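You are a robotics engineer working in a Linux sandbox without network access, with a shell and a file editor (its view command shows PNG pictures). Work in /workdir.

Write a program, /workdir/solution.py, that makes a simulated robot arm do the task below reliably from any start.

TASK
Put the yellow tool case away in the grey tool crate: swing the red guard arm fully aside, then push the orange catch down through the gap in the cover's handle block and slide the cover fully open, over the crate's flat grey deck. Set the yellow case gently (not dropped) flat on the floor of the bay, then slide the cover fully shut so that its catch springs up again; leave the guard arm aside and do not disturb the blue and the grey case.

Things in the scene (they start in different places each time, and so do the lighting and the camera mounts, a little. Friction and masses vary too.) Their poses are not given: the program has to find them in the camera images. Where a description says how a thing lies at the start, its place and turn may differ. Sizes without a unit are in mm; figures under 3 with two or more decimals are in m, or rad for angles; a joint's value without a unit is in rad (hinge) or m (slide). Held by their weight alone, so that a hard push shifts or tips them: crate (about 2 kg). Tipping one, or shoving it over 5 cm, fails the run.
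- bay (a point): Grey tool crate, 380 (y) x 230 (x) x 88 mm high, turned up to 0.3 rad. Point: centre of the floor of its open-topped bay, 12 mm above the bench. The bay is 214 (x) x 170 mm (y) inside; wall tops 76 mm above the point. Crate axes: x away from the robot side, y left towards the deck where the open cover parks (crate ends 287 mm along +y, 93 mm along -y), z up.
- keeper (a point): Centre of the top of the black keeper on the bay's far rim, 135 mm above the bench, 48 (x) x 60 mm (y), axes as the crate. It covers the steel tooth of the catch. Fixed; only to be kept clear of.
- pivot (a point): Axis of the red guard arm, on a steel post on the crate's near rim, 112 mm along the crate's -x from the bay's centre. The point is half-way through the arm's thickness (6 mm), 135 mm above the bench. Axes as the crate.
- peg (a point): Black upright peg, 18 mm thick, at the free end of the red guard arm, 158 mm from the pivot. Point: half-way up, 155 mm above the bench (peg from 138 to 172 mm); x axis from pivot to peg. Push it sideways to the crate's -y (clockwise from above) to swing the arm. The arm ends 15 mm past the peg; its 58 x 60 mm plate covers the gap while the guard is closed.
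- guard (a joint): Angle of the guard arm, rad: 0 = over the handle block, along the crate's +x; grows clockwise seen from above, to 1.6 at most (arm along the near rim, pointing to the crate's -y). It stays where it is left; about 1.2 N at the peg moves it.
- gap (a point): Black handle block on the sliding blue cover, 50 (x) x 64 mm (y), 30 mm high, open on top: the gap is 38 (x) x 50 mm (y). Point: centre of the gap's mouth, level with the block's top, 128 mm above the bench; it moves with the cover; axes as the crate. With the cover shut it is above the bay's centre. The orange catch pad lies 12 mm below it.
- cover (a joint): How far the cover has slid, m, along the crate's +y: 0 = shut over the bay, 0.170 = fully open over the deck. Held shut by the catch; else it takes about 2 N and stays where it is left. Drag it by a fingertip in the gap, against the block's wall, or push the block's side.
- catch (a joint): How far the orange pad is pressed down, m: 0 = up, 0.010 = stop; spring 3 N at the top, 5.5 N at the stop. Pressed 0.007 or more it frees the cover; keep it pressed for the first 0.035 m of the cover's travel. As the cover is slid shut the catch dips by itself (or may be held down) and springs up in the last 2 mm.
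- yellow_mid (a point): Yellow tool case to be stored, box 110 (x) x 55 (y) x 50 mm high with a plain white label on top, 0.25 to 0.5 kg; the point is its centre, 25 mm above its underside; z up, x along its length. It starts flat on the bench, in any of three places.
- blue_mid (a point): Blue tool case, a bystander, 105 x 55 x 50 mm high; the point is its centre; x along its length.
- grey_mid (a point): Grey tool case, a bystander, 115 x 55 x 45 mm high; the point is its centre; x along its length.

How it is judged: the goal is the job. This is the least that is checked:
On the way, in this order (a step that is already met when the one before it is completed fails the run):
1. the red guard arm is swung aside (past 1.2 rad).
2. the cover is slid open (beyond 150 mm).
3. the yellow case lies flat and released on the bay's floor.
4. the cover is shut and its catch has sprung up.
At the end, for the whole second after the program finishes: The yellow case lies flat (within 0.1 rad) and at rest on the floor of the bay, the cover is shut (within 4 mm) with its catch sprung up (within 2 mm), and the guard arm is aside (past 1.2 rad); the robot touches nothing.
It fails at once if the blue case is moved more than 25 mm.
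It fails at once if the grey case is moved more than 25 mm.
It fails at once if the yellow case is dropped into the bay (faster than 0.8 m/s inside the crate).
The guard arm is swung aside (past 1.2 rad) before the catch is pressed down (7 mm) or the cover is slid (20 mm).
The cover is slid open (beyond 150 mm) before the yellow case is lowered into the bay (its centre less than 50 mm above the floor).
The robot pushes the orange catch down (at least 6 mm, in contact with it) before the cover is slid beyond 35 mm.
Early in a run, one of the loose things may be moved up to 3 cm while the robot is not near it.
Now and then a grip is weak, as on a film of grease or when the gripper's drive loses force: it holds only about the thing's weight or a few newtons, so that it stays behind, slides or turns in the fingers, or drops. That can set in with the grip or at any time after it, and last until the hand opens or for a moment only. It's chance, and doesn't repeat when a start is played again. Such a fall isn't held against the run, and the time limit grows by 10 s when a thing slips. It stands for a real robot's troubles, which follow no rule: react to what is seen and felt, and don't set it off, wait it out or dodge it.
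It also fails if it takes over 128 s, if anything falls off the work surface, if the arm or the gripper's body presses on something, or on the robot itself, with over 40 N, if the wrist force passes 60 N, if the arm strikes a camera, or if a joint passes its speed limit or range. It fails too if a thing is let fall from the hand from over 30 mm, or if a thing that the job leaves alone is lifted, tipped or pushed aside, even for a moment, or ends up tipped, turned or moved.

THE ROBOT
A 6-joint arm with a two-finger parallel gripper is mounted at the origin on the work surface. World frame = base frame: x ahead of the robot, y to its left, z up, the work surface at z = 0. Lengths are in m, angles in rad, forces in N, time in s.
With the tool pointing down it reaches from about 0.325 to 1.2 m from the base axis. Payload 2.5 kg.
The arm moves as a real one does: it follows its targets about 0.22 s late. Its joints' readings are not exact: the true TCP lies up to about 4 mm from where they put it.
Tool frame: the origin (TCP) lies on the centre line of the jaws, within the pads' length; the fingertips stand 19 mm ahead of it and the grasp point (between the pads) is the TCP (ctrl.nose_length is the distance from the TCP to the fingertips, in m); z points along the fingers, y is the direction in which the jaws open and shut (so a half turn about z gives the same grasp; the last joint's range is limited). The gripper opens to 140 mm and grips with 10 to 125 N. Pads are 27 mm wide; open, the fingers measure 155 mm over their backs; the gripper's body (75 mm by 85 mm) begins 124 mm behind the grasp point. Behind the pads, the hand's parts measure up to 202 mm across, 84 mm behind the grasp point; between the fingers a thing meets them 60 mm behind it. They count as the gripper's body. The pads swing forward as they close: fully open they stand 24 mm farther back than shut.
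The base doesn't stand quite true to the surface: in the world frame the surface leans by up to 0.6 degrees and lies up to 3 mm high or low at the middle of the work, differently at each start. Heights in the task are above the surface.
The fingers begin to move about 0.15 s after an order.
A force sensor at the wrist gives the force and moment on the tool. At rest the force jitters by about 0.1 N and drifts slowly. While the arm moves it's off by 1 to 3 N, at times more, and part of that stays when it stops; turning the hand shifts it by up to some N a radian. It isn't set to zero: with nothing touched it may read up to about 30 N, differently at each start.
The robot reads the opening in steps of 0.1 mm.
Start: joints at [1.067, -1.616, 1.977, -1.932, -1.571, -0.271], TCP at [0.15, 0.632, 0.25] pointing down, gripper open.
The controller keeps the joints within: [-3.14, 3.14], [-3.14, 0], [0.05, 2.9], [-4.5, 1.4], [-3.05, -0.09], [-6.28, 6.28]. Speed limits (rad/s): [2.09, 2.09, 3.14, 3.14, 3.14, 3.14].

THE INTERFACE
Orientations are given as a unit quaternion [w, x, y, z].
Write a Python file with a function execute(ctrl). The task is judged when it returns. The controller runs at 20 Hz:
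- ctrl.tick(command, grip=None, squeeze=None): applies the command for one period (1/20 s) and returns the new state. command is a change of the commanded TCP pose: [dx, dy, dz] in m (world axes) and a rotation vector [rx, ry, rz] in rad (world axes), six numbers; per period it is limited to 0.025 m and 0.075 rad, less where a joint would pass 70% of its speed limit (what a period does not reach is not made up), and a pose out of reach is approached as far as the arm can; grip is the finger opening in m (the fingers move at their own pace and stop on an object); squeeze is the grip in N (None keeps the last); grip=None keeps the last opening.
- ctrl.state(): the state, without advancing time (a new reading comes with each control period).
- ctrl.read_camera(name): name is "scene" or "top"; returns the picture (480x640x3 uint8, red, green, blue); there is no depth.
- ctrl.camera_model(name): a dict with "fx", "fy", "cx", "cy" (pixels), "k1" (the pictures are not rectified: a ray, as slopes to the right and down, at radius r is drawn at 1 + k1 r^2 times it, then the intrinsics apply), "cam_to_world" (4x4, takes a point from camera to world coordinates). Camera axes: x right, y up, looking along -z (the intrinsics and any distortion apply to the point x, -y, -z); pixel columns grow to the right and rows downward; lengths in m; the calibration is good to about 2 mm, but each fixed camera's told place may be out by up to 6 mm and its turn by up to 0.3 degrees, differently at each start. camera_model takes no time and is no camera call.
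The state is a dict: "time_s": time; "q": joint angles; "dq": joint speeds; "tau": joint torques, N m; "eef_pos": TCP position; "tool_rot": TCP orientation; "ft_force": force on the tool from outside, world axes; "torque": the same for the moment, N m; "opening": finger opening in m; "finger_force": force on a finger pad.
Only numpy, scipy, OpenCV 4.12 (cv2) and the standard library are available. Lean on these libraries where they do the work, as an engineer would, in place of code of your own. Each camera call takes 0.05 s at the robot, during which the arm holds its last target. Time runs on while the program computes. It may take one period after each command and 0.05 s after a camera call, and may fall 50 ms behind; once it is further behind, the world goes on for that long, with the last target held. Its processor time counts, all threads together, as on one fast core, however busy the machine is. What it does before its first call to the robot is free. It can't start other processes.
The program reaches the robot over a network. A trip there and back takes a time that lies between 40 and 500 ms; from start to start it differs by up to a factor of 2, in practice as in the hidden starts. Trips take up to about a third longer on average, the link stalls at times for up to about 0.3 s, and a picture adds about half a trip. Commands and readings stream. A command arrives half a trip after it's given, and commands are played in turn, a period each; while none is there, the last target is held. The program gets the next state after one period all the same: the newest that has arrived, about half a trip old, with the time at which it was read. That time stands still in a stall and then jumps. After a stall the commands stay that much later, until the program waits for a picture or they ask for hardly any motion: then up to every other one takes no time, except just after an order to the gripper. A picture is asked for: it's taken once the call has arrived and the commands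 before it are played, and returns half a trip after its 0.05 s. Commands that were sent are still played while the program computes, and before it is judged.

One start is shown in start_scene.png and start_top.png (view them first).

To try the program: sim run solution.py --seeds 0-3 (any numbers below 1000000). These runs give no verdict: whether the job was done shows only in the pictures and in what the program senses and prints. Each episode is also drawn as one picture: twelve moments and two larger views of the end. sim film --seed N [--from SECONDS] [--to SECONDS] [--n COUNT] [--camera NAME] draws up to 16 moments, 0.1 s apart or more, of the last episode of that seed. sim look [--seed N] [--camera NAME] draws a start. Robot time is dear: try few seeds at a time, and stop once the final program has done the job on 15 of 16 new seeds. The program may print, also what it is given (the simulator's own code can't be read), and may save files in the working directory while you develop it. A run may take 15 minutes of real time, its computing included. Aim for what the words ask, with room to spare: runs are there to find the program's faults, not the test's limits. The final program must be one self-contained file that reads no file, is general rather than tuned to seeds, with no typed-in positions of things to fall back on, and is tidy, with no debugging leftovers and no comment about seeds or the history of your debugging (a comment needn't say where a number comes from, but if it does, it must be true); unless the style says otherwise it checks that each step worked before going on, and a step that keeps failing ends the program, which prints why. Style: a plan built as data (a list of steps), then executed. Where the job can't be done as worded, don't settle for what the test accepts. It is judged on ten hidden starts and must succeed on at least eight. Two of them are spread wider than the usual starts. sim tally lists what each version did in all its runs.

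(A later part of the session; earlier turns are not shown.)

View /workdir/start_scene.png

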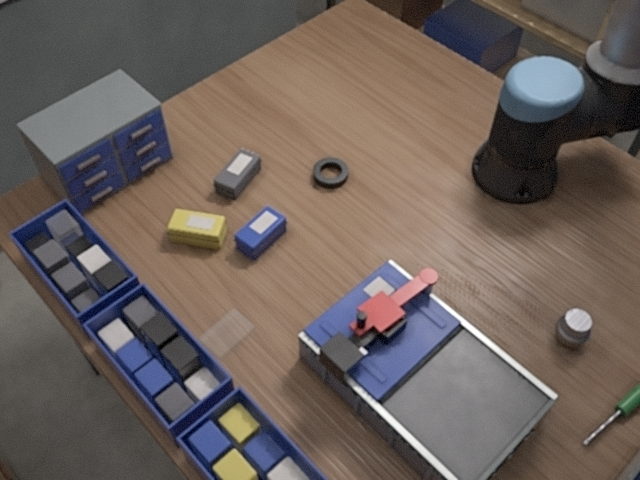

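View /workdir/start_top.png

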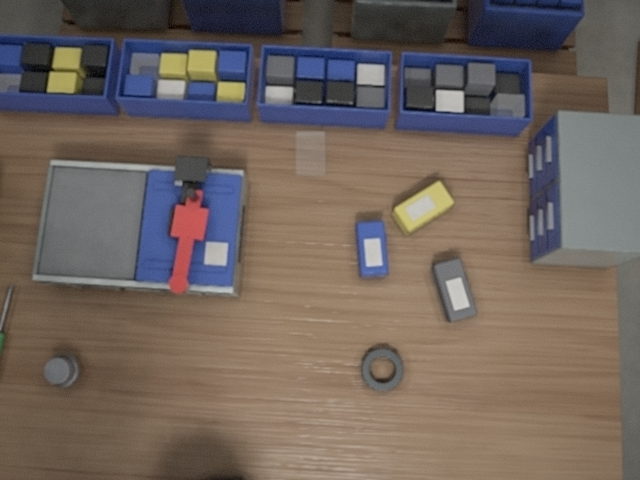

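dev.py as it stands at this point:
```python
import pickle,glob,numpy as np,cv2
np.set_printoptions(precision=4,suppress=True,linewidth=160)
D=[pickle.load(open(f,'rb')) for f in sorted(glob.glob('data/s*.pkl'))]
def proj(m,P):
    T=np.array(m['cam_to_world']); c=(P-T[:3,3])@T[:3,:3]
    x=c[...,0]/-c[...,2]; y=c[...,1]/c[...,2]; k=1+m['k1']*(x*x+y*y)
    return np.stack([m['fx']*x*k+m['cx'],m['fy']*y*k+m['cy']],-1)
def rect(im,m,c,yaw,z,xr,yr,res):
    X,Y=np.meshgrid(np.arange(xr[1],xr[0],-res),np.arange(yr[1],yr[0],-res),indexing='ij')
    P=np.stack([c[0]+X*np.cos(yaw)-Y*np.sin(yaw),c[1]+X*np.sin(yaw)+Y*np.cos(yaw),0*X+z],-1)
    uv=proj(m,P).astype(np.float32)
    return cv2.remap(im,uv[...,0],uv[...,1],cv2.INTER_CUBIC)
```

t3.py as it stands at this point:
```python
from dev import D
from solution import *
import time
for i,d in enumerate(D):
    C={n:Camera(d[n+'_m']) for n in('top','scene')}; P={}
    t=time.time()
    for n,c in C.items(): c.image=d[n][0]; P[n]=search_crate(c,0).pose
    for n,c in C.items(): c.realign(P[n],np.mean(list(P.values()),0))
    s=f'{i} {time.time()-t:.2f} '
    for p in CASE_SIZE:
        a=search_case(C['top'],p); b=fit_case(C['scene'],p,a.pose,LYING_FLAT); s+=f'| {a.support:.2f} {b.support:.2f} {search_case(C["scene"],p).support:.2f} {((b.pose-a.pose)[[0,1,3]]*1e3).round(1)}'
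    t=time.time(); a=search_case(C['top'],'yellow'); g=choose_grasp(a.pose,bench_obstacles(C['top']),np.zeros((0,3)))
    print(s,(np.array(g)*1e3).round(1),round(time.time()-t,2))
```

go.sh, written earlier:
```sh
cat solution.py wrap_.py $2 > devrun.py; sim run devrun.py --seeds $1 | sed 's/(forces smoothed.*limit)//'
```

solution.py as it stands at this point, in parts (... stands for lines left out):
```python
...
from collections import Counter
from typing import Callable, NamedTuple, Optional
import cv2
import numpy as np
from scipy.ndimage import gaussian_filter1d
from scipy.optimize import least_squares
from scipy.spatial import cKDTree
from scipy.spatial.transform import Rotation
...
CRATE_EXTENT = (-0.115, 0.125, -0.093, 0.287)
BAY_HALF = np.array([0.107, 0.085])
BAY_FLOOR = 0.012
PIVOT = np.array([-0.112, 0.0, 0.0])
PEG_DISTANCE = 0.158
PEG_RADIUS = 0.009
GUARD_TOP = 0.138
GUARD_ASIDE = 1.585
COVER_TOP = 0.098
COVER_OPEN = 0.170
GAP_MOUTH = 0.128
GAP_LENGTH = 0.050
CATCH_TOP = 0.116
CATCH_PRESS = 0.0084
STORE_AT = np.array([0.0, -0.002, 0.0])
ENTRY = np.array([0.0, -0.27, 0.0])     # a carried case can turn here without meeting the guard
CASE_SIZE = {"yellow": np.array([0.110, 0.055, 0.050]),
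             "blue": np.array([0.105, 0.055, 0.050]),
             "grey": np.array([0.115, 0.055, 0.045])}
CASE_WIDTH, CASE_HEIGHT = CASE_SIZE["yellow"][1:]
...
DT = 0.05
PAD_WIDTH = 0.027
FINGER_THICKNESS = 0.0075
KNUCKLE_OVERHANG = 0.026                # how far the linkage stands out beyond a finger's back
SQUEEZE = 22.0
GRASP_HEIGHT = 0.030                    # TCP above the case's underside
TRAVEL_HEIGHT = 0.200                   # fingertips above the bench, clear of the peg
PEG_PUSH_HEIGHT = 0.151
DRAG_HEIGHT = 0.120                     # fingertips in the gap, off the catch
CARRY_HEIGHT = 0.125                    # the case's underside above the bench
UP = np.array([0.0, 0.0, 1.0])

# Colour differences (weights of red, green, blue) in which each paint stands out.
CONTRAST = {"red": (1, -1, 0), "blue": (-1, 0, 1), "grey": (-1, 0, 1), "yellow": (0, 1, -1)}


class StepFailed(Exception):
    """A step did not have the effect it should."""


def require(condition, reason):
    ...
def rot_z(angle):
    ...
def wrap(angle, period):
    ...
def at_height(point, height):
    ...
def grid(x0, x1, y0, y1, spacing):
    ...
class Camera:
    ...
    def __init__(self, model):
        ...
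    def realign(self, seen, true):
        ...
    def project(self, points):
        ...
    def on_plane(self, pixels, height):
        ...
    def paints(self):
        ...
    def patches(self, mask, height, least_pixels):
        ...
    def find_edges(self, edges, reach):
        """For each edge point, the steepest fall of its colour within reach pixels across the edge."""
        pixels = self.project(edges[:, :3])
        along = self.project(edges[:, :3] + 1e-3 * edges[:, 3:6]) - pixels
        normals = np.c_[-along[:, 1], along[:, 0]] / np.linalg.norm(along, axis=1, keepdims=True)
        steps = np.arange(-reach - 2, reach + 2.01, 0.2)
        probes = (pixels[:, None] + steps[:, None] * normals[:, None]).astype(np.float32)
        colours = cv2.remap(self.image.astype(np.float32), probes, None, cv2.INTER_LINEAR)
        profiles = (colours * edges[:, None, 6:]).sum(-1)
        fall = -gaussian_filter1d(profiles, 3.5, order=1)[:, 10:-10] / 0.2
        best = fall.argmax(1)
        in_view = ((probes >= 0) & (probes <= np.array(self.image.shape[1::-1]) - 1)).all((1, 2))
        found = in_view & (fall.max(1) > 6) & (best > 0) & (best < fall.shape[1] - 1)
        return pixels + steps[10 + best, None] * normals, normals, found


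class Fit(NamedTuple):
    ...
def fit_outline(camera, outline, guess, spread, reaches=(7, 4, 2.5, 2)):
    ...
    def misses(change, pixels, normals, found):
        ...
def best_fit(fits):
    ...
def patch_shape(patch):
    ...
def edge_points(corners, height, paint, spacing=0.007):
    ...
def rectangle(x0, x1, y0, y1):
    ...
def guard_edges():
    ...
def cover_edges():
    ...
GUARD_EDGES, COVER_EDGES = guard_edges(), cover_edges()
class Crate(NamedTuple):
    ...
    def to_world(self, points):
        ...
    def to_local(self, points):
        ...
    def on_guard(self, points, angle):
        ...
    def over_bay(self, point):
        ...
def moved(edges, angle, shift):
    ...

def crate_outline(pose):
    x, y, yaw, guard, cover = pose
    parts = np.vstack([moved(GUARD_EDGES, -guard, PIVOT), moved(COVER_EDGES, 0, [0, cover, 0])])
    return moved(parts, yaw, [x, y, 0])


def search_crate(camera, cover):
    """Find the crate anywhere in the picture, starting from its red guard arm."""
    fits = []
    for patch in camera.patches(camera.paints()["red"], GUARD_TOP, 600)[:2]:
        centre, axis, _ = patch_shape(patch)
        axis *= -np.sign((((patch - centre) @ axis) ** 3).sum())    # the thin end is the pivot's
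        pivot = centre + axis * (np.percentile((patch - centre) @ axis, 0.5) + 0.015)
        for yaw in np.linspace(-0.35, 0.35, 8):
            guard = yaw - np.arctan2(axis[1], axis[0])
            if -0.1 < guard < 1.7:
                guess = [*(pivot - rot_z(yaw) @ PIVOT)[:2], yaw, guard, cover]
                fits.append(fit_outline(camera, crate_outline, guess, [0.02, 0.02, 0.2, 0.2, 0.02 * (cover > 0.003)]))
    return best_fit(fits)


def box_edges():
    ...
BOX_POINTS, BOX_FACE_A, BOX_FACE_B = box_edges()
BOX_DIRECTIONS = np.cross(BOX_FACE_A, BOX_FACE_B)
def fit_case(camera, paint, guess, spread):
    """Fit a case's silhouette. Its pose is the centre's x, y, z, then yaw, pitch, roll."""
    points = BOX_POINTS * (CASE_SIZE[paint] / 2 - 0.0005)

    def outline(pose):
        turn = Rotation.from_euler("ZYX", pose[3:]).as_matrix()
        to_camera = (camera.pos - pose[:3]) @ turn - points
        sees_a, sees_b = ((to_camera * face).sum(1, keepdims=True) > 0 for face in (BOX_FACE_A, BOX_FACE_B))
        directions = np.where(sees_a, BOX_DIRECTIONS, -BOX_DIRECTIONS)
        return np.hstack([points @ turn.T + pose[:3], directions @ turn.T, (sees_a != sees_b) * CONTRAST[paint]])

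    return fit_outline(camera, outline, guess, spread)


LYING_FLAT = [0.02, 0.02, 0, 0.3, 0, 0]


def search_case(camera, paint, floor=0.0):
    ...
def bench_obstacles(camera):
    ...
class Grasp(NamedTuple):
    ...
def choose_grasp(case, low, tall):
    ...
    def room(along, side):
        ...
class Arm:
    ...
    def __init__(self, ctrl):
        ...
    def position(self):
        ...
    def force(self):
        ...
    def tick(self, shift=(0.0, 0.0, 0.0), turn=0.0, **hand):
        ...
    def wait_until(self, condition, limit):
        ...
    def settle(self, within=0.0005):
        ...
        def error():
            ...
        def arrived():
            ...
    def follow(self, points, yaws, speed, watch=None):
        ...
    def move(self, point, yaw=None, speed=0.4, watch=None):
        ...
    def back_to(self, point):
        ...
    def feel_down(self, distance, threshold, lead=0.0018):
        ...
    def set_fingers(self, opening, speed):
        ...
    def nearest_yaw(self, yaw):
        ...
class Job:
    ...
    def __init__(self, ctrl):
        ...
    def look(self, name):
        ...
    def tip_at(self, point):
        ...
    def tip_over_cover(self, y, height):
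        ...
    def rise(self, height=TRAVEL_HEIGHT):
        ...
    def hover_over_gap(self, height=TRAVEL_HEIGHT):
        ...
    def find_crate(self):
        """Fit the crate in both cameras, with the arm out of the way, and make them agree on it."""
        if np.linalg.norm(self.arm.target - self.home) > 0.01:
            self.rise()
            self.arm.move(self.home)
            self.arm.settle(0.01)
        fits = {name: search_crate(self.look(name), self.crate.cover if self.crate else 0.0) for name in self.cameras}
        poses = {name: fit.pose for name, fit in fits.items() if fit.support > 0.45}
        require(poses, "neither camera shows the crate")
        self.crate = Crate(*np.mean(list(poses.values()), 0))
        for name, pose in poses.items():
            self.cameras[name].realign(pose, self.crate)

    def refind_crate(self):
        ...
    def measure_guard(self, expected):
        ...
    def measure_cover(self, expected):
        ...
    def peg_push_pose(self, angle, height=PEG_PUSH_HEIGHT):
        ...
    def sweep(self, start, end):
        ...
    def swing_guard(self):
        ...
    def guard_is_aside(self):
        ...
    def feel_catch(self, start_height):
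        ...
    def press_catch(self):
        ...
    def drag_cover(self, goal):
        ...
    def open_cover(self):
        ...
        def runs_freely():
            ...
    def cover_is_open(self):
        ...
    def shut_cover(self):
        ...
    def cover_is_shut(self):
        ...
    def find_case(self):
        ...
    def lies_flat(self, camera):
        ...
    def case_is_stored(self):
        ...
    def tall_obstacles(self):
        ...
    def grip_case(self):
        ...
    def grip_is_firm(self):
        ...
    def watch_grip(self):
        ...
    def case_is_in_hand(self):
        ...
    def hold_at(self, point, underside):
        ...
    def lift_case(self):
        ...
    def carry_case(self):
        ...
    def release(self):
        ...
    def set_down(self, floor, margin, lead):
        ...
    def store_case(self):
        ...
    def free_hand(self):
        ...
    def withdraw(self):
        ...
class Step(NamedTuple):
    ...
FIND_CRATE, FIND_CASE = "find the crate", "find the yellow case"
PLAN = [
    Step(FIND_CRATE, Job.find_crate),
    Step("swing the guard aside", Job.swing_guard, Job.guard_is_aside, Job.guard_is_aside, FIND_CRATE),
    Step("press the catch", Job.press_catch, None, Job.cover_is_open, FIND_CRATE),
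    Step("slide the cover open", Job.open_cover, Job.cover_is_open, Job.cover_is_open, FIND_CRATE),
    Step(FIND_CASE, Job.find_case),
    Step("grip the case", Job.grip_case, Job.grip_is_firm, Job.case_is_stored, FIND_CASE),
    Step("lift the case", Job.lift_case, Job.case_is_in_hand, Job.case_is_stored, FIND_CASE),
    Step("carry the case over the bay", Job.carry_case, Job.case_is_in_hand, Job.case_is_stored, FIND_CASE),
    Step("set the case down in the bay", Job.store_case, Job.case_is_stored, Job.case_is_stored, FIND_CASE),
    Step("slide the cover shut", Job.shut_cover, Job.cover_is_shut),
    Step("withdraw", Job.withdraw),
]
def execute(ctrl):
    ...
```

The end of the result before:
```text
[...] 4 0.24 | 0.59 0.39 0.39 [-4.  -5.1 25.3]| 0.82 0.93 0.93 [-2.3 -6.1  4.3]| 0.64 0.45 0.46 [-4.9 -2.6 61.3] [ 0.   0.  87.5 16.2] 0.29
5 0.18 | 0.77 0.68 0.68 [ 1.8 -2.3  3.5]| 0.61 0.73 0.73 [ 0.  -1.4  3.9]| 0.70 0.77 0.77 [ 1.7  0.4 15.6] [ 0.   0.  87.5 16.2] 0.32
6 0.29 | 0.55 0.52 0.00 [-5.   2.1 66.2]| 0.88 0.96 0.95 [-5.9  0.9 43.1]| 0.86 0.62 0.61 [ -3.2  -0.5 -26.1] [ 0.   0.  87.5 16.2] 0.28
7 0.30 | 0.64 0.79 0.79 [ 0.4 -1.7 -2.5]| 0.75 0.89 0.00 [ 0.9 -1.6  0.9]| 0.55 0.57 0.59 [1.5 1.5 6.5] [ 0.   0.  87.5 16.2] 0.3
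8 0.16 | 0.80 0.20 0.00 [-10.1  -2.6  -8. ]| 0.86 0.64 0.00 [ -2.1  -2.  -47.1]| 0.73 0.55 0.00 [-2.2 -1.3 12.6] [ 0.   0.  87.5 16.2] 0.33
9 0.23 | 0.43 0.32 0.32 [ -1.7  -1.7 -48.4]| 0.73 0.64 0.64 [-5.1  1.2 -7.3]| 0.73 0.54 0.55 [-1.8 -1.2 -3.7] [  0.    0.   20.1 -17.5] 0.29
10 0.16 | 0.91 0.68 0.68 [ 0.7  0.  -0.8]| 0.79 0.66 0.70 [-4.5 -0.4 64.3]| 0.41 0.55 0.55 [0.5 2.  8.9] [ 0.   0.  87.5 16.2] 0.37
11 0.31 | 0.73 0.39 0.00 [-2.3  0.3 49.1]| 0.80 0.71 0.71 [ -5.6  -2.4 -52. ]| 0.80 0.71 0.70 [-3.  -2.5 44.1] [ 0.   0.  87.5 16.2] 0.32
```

```bash
cd /workdir; cat > t4.py <<'E'
from dev import D
from solution import *
rows=[]
for i in (0,3,4,8,9):
    d=D[i]; row=[]
    C={n:Camera(d[n+'_m']) for n in('top','scene')}
    for n,c in C.items(): c.image=d[n][0]
    a=search_case(C['top'],'yellow')
    for n,c in C.items():
        f=fit_case(c,'yellow',a.pose,LYING_FLAT); u,v=(c.project(f.pose[None,:3])[0]-40).astype(int)
        im=cv2.resize(c.image[v:v+80,u:u+80],None,fx=4,fy=4,interpolation=cv2.INTER_CUBIC); o=im.copy()
        for p in c.project(BOX_POINTS*CASE_SIZE['yellow']/2@rot_z(f.pose[3]).T+f.pose[:3]): cv2.circle(o,tuple(((p-[u,v]+.5)*4).astype(int).tolist()),1,(255,0,0),-1)
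        g=lambda x:np.dstack([x.clip(0,255).astype(np.uint8)]*3)
        row+=[o,g(im@np.array([0,2.,-2])),g(im@np.array([-1,2.,-1])*2.5+60)]
    rows.append(np.hstack(row))
cv2.imwrite('pics/a.png',np.vstack(rows)[...,::-1])
E
python3 t4.py
```

View /workdir/pics/a.png

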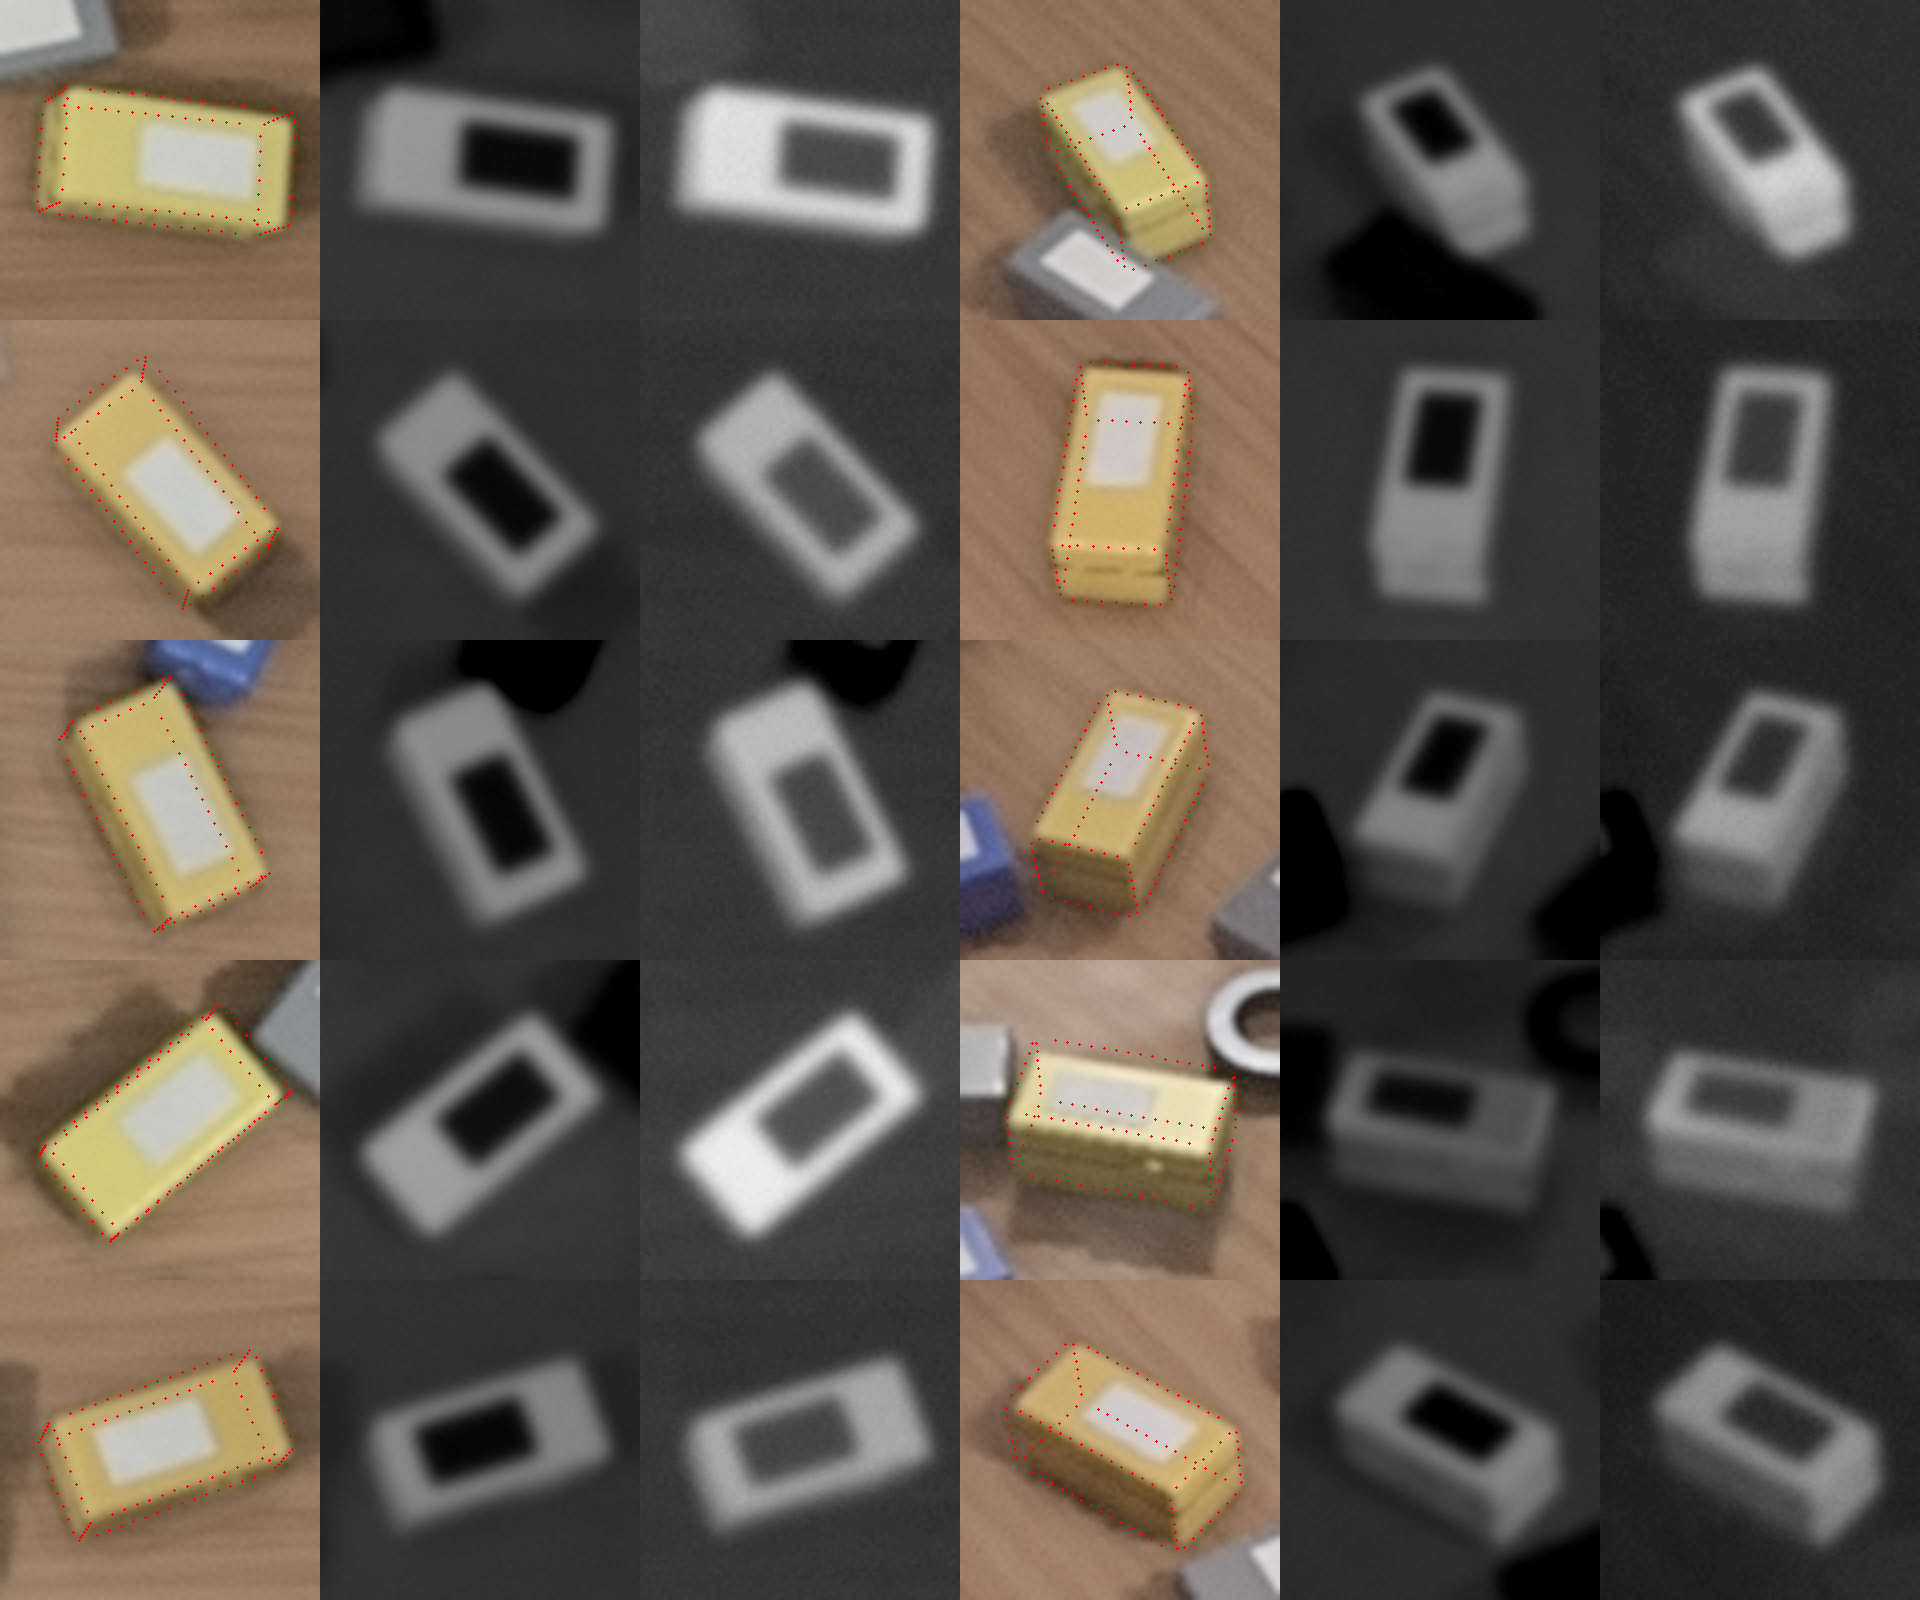

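```bash
cd /workdir; cat > t5.py <<'E'
from dev import D
import numpy as np
src=open('solution.py').read()
for norm in (0,1):
 for inset in (.001,.0015,.002,.0025):
  s=src.replace('"yellow": (0, 1, -1)','"yellow": (-1, 2, -1)').replace('/ 2 - 0.0005','/ 2 - %f'%inset).replace('fall.max(1) > 6','fall.max(1) > 4')
  s=s.replace('cv2.remap(self.image.astype(np.float32)','cv2.remap(self.ch')
  G={}; exec(s,G); R=[]; import cv2
  for d in D:
    C={n:G['Camera'](d[n+'_m']) for n in('top','scene')}; P={}
    for n,c in C.items():
        c.image=d[n][0]; c.ch=f=c.image.astype(np.float32); P[n]=G['search_crate'](c,0).pose
        if norm: c.ch=f*(170/(cv2.GaussianBlur(f.mean(2),(0,0),1.5)+30))[...,None]
    for n,c in C.items(): c.realign(P[n],np.mean(list(P.values()),0))
    r=[]
    for p in G['CASE_SIZE']:
        a=G['search_case'](C['top'],p); b=G['fit_case'](C['scene'],p,a.pose,G['LYING_FLAT']); r.append([a.support,b.support,*(b.pose-a.pose)[[0,1,3]]*1e3])
    R.append(r)
  R=np.array(R); np.set_printoptions(precision=2)
  print(norm,inset,'min',R[:,:,:2].min(0).ravel(),'mean',R[:,0].mean(0),'std',R[:,0,2:].std(0),'others yaw',R[:,1:,4].std(0),'rel',(R[:,1:,2:4]-R[:,:1,2:4]).std((0,2)))
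E
python3 t5.py
```

```text
0 0.001 min [0.52 0.59 0.57 0.68 0.71 0.7 ] mean [ 0.8   0.79 -2.92 -0.85  8.01] std [ 1.96  1.77 31.72] others yaw [16.04 19.87] rel [1.81 1.75]
0 0.0015 min [0.55 0.54 0.66 0.75 0.62 0.62] mean [ 0.8   0.8  -3.25 -0.48  4.37] std [ 2.3   2.02 19.91] others yaw [ 9.71 18.21] rel [1.88 1.73]
0 0.002 min [0.48 0.5  0.68 0.75 0.5  0.55] mean [ 0.76  0.71 -3.92 -0.86  5.42] std [ 2.58  2.28 21.27] others yaw [22.26 32.42] rel [1.79 2.14]
0 0.0025 min [0.46 0.48 0.59 0.55 0.46 0.52] mean [ 0.69  0.6  -4.42 -1.38 -6.79] std [ 2.97  3.19 23.82] others yaw [42.82 46.98] rel [2.39 2.45]
1 0.001 min [0.41 0.66 0.7  0.66 0.46 0.5 ] mean [ 0.64  0.78 -3.5  -0.16 16.72] std [ 2.8   2.67 35.51] others yaw [19.34 32.75] rel [2.47 2.04]
1 0.0015 min [0.45 0.48 0.62 0.71 0.55 0.54] mean [ 0.59  0.68 -4.13  0.08  1.61] std [ 3.3   3.33 43.17] others yaw [13.25 24.59] rel [2.57 2.21]
1 0.002 min [0.41 0.48 0.59 0.77 0.45 0.54] mean [ 0.52  0.57 -3.54 -0.86 -5.24] std [ 3.45  3.81 48.42] others yaw [23.37 33.43] rel [2.99 2.66]
1 0.0025 min [0.36 0.   0.52 0.57 0.5  0.57] mean [  0.48   0.48  -2.86  -0.43 -21.81] std [ 4.6  5.4 76.3] others yaw [47.76 45.69] rel [3.79 4.21]
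```

```bash
cd /workdir; python3 - <<'E'
s=open('solution.py').read()
s=s.replace('"yellow": (0, 1, -1)','"yellow": (-1, 2, -1)').replace('/ 2 - 0.0005)','/ 2 - 0.0014)    # less its rounded edges').replace('fall.max(1) > 6','fall.max(1) > 4.5')
s=s.replace('< 0.9)','< 0.45 * reaches[-1])').replace('return fit_outline(camera, outline, guess, spread)','return fit_outline(camera, outline, guess, spread, (7, 4, 3.2))')
open('solution.py','w').write(s)
E
python3 t3.py; sh go.sh 0-2
```

```text
0 0.42 | 1.00 0.70 0.36 [ -4.7   0.4 -29.2]| 1.00 1.00 1.00 [-3.6 -0.3 17.4]| 0.96 0.73 0.73 [ -3.6   0.5 -13.3] [ 0.   0.  87.5 16.2] 0.28
1 0.12 | 1.00 0.93 0.00 [-3.3  1.6 -8. ]| 0.98 0.91 0.91 [-2.5  2.7 16.2]| 1.00 1.00 1.00 [-1.9  1.5 23.2] [ 0.   2.  83.5 12.3] 0.29
2 0.38 | 0.89 0.96 0.96 [-3.5  2.3  3.9]| 1.00 0.84 0.86 [-0.8  6.3 23. ]| 1.00 1.00 1.00 [-0.1  6.2  7.2] [ 0.   0.  87.5 16.2] 0.28
3 0.27 | 0.86 0.98 0.98 [-4.2 -1.  10. ]| 0.86 1.00 1.00 [-1.3  1.  15.8]| 0.98 1.00 1.00 [  1.2   1.6 -13. ] [ 0.   0.  87.5 16.2] 0.26
4 0.25 | 1.00 0.77 0.77 [-5.6 -5.2 12.5]| 1.00 1.00 1.00 [-2.3 -5.4 -0.5]| 1.00 0.62 0.62 [-5.6 -4.  19.7] [ 0.   0.  87.5 16.2] 0.23
5 0.18 | 1.00 0.86 0.86 [-0.7 -1.7  9.9]| 0.98 1.00 1.00 [-0.2 -0.8 15.7]| 0.98 0.96 0.96 [-0.7 -0.8  6.2] [ 0.   0.  87.5 16.2] 0.25
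6 0.28 | 0.93 0.88 0.00 [-5.5 -0.  -4.3]| 1.00 1.00 1.00 [-5.1 -0.5  8.7]| 0.98 0.93 0.93 [ -3.9  -0.5 -20.2] [ 0.   0.  87.5 16.2] 0.23
7 0.33 | 0.82 1.00 1.00 [ 0.1  0.1 12. ]| 0.88 1.00 0.00 [ 0.6 -0.  15.2]| 0.91 0.88 0.88 [ 1.   1.2 18.5] [ 0.   0.  87.5 16.2] 0.27
8 0.18 | 0.98 0.54 0.00 [-4.9 -1.8 18.4]| 0.96 0.95 0.00 [ -4.4  -1.4 -18. ]| 0.84 0.75 0.00 [ -4.   -2.1 -23.2] [ 0.   0.  87.5 16.2] 0.31
9 0.26 | 0.96 0.68 0.68 [ -6.2   0.7 -35.4]| 1.00 0.89 0.89 [-5.5  1.5  1.8]| 1.00 0.89 0.89 [ -3.1   0.3 -11.8] [ 0.   0.  87.5 16.2] 0.24
10 0.18 | 1.00 1.00 1.00 [-0.5 -1.7  1.9]| 1.00 1.00 1.00 [-3.  -0.3 25.2]| 0.75 0.79 0.79 [-0.4  0.6 19.8] [ 0.   0.  87.5 16.2] 0.36
11 0.39 | 1.00 1.00 0.00 [-3.8 -1.  32.9]| 0.98 1.00 1.00 [ -5.2  -2.6 -17.3]| 1.00 1.00 1.00 [-4.4 -2.6  8.1] [ 0.   0.  87.5 16.2] 0.32
seed 0: ran (119.92 s, 1.82 s of it while the program computed)
  peaks : {'wrist_N': 56.26, 'joint_speed': 0.5}
  printed:
    Could not carry the case over the bay (try 1 of 3): the check 'case is in hand' is not met.
    Could not lift the case (try 1 of 3): the check 'case is in hand' is not met.
    Could not lift the case (try 2 of 3): the check 'case is in hand' is not met.
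    The yellow case is stored and the cover is shut and latched.
    id 41291
       0.0 find_crate  F0 [ 570.6   23.3 -291.5   99.8    0. ] off [0. 0. 0.]
      12.8 swing_guard  F5 [ 570.6   23.3 -291.5 1582.2    0. ] off [1.5 1.1 0. ]
      12.8 guard_is_aside True F0 
            touch after 14.4 of 28.0
      25.7 press_catch  F5 [ 570.6   23.3 -291.5 1582.2    0. ] off [1.5 1.1 3.6]
            cover lead 0.2
      32.6 open_cover  F9 [ 570.6   23.3 -291.5 1582.2  170.3] off [1.5 1.1 3.6]
      32.6 cover_is_open True F0 
            fit [ -4.7   0.4   0.  -28.4   0.    0. ] 0.73
            fit [  8.9  -8.9   0.  -20.6   0.    0. ] 0.30
      34.0 find_case  F1 [ 434.2 -502.3   25.  1391.2    0.     0. ] local [  20.4 -542.6   25. ]
      42.4 grip_case  F11 [-3.   3.6 80.4  9.1] 54.5 21.3
      43.7 lift_case  F5 
            fit [-4.8 -1.3 -2.1  0.  21.9  0. ] 0.71
      44.9 case_is_in_hand True F4 
      48.6 carry_case  F6 
            fit [ 4.6  4.7 11.7  0.  33.1  0. ] 0.70
      49.7 case_is_in_hand  F5 
            touch after 42.0 of 55.0
            fit [-8.6 -2.1  0.   7.   0.   0. ] 0.59
            fit [  -4.4   -1.8    0.   -75.1 -175.4 -133.9] 0.77
      62.0 find_case  F5 [ 569.    22.6   37.  2845.1    0.     0. ] local [-1.4 -1.1 37. ]
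      69.0 grip_case  F13 [ 0.  -0.6 75.   9.4] 54.5 21.7
      70.2 lift_case  F6 
            fit [ 6.6  3.9 13.4  0.  22.2  0. ] 0.70
      71.4 case_is_in_hand  F5 
            touch after 44.8 of 55.0
            fit [-8.9 -2.2  0.  -9.7  0.   0. ] 0.55
            fit [  -4.8   -1.9    0.   -97.1 -214.8 -138.5] 0.82
      84.1 find_case  F5 [ 570.8   23.8   37.  2839.8    0.     0. ] local [ 0.   0.6 37. ]
      91.1 grip_case  F13 [ 0.   0.3 74.8  9.6] 54.5 21.6
      92.2 lift_case  F6 
            fit [ 5.3  3.  11.4  0.  12.6  0. ] 0.66
      93.5 case_is_in_hand  F6 
            touch after 44.8 of 55.0
            fit [-7.1 -2.7  0.  -0.8  0.   0. ] 0.64
            fit [ -3.1  -2.5   0.  -38.2 -65.1 -85.5] 0.84
     105.9 find_case  F5 [ 573.    24.2   37.  2840.6    0.     0. ] local [ 2.   1.6 37. ]
            cover lead 0.1
            touch after 3.0 of 13.0
     117.1 shut_cover  F6 [ 570.6   23.3 -291.5 1582.2   -0.4] off [1.5 1.1 3.6]
     117.1 cover_is_shut True F0 
     118.3 withdraw  F3 
seed 1: ran (93.06 s, 1.67 s of it while the program computed)
  peaks : {'wrist_N': 45.06, 'joint_speed': 0.59}
  printed:
    Could not lift the case (try 1 of 3): the check 'case is in hand' is not met.
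    Could not lift the case (try 2 of 3): the check 'case is in hand' is not met.
    Could not lift the case (try 3 of 3): the check 'case is in hand' is not met.
    Giving up: the job is not done.
    id 68156
       0.0 find_crate  F0 [510.  189.9 268.6  36.4   0. ] off [0. 0. 0.]
      11.1 swing_guard  F5 [ 510.   189.9  268.6 1592.9    0. ] off [-2.9 -5.6  0. ]
      11.1 guard_is_aside True F0 
            touch after 18.2 of 28.0
      22.6 press_catch  F5 [ 510.   189.9  268.6 1592.9    0. ] off [-2.9 -5.6 -0.2]
            cover lead -2.3
      29.1 open_cover  F6 [ 510.   189.9  268.6 1592.9  170.5] off [-2.9 -5.6 -0.2]
      29.1 cover_is_open True F0 
            fit [-3.1  1.5  0.  -7.1  0.   0. ] 0.89
            fit [  5.7 -18.7   0.   18.6   0.    0. ] 0.16
      30.3 find_case  F2 [ 500.6 -339.    25.  2854.5    0.     0. ] local [-149.4 -507.4   25. ]
      37.9 grip_case  F5 [ 0.   0.  87.5 16.2] 54.5 19.0
      39.2 lift_case  F6 
            fit [-14.  -16.7 -19.9   0.    3.6   0. ] 0.71
      40.1 case_is_in_hand  F5 
            touch after 44.8 of 55.0
            fit [-3.3  1.9  0.   1.3  0.   0. ] 0.91
            fit [  5.2 -10.4   0.  -52.6   0.    0. ] 0.14
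      51.7 find_case  F4 [ 500.9 -342.6   25.  2847.4    0.     0. ] local [-150.1 -511.    25. ]
      59.2 grip_case  F4 [ 0.   0.  87.5 16.2] 54.5 19.0
      60.5 lift_case  F6 
            fit [-12.7 -14.6 -16.8   0.  -18.7   0. ] 0.71
      61.3 case_is_in_hand  F5 
            touch after 44.8 of 55.0
            fit [-3.5  1.6  0.  -8.9  0.   0. ] 0.89
            fit [  6.6 -13.2   0.   14.3   0.    0. ] 0.16
      72.9 find_case  F4 [ 500.3 -346.    25.  2841.7    0.     0. ] local [-151.6 -514.1   25. ]
      80.5 grip_case  F5 [ 0.   0.  87.5 16.2] 54.5 19.0
      81.8 lift_case  F5 
            fit [-10.8 -12.9 -15.    0.  -23.4   0. ] 0.77
      82.7 case_is_in_hand  F6 
            touch after 44.9 of 55.0
seed 2: ran (88.35 s, 2.13 s of it while the program computed)
  peaks : {'wrist_N': 48.75, 'joint_speed': 0.54}
  printed:
    Could not lift the case (try 1 of 3): the case slipped out of the hand.
    Could not lift the case (try 2 of 3): the check 'case is in hand' is not met.
    Could not lift the case (try 3 of 3): the check 'case is in hand' is not met.
    Giving up: the job is not done.
    id 56222
       0.0 find_crate  F0 [ 534.7   79.8 -243.3   69.7    0. ] off [0. 0. 0.]
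      13.0 swing_guard  F4 [ 544.   106.4 -243.6 1604.6    0. ] off [-9.7 -2.   0. ]
      13.0 guard_is_aside True F0 
            touch after 17.0 of 28.0
      26.1 press_catch  F5 [ 544.   106.4 -243.6 1604.6    0. ] off [-9.7 -2.   1. ]
            cover lead -1.5
      32.9 open_cover  F7 [ 544.   106.4 -243.6 1604.6  170.2] off [-9.7 -2.   1. ]
      32.9 cover_is_open True F0 
            fit [-4.4  2.1  0.  -8.   0.   0. ] 0.98
            fit [ 28.5  26.5   0.  -35.5   0.    0. ] 0.86
      34.3 find_case  F1 [ 625.5 -189.4   25.   984.1    0.     0. ] local [ 150.4 -267.4   25. ]
      41.6 grip_case  F9 [ 0.   0.  87.5 16.2] 54.5 21.2
      42.7 lift_case EXC F6 
            fit [-3.7  2.   0.  -6.7  0.   0. ] 0.98
            fit [29.2 26.2  0.  -3.8  0.   0. ] 0.82
      45.1 find_case  F3 [ 625.4 -189.8   25.   990.3    0.     0. ] local [ 150.5 -267.7   25. ]
      52.5 grip_case  F8 [ 0.   0.  87.5 16.2] 54.5 16.5
      53.8 lift_case  F6 
            fit [  11.1   25.2   34.9    0.  -156.2    0. ] 0.95
      54.9 case_is_in_hand  F5 
            touch after 44.7 of 55.0
            fit [-4.2  2.3  0.   7.3  0.   0. ] 0.98
            fit [27.8 25.   0.  15.8  0.   0. ] 0.88
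      66.8 find_case  F4 [ 624.7 -189.2   25.   986.3    0.     0. ] local [ 149.6 -267.4   25. ]
      74.2 grip_case  F14 [ 0.   0.  87.5 16.2] 54.5 21.6
      75.5 lift_case  F6 
            fit [  11.5   25.6   35.7    0.  -163.2    0. ] 1.00
      76.6 case_is_in_hand  F5 
            touch after 44.7 of 55.0
seed 0 drawn, picture: /workdir/pics/film_16_0.png
seed 1 drawn, picture: /workdir/pics/film_16_1.png
seed 2 drawn, picture: /workdir/pics/film_16_2.png
3 run
```

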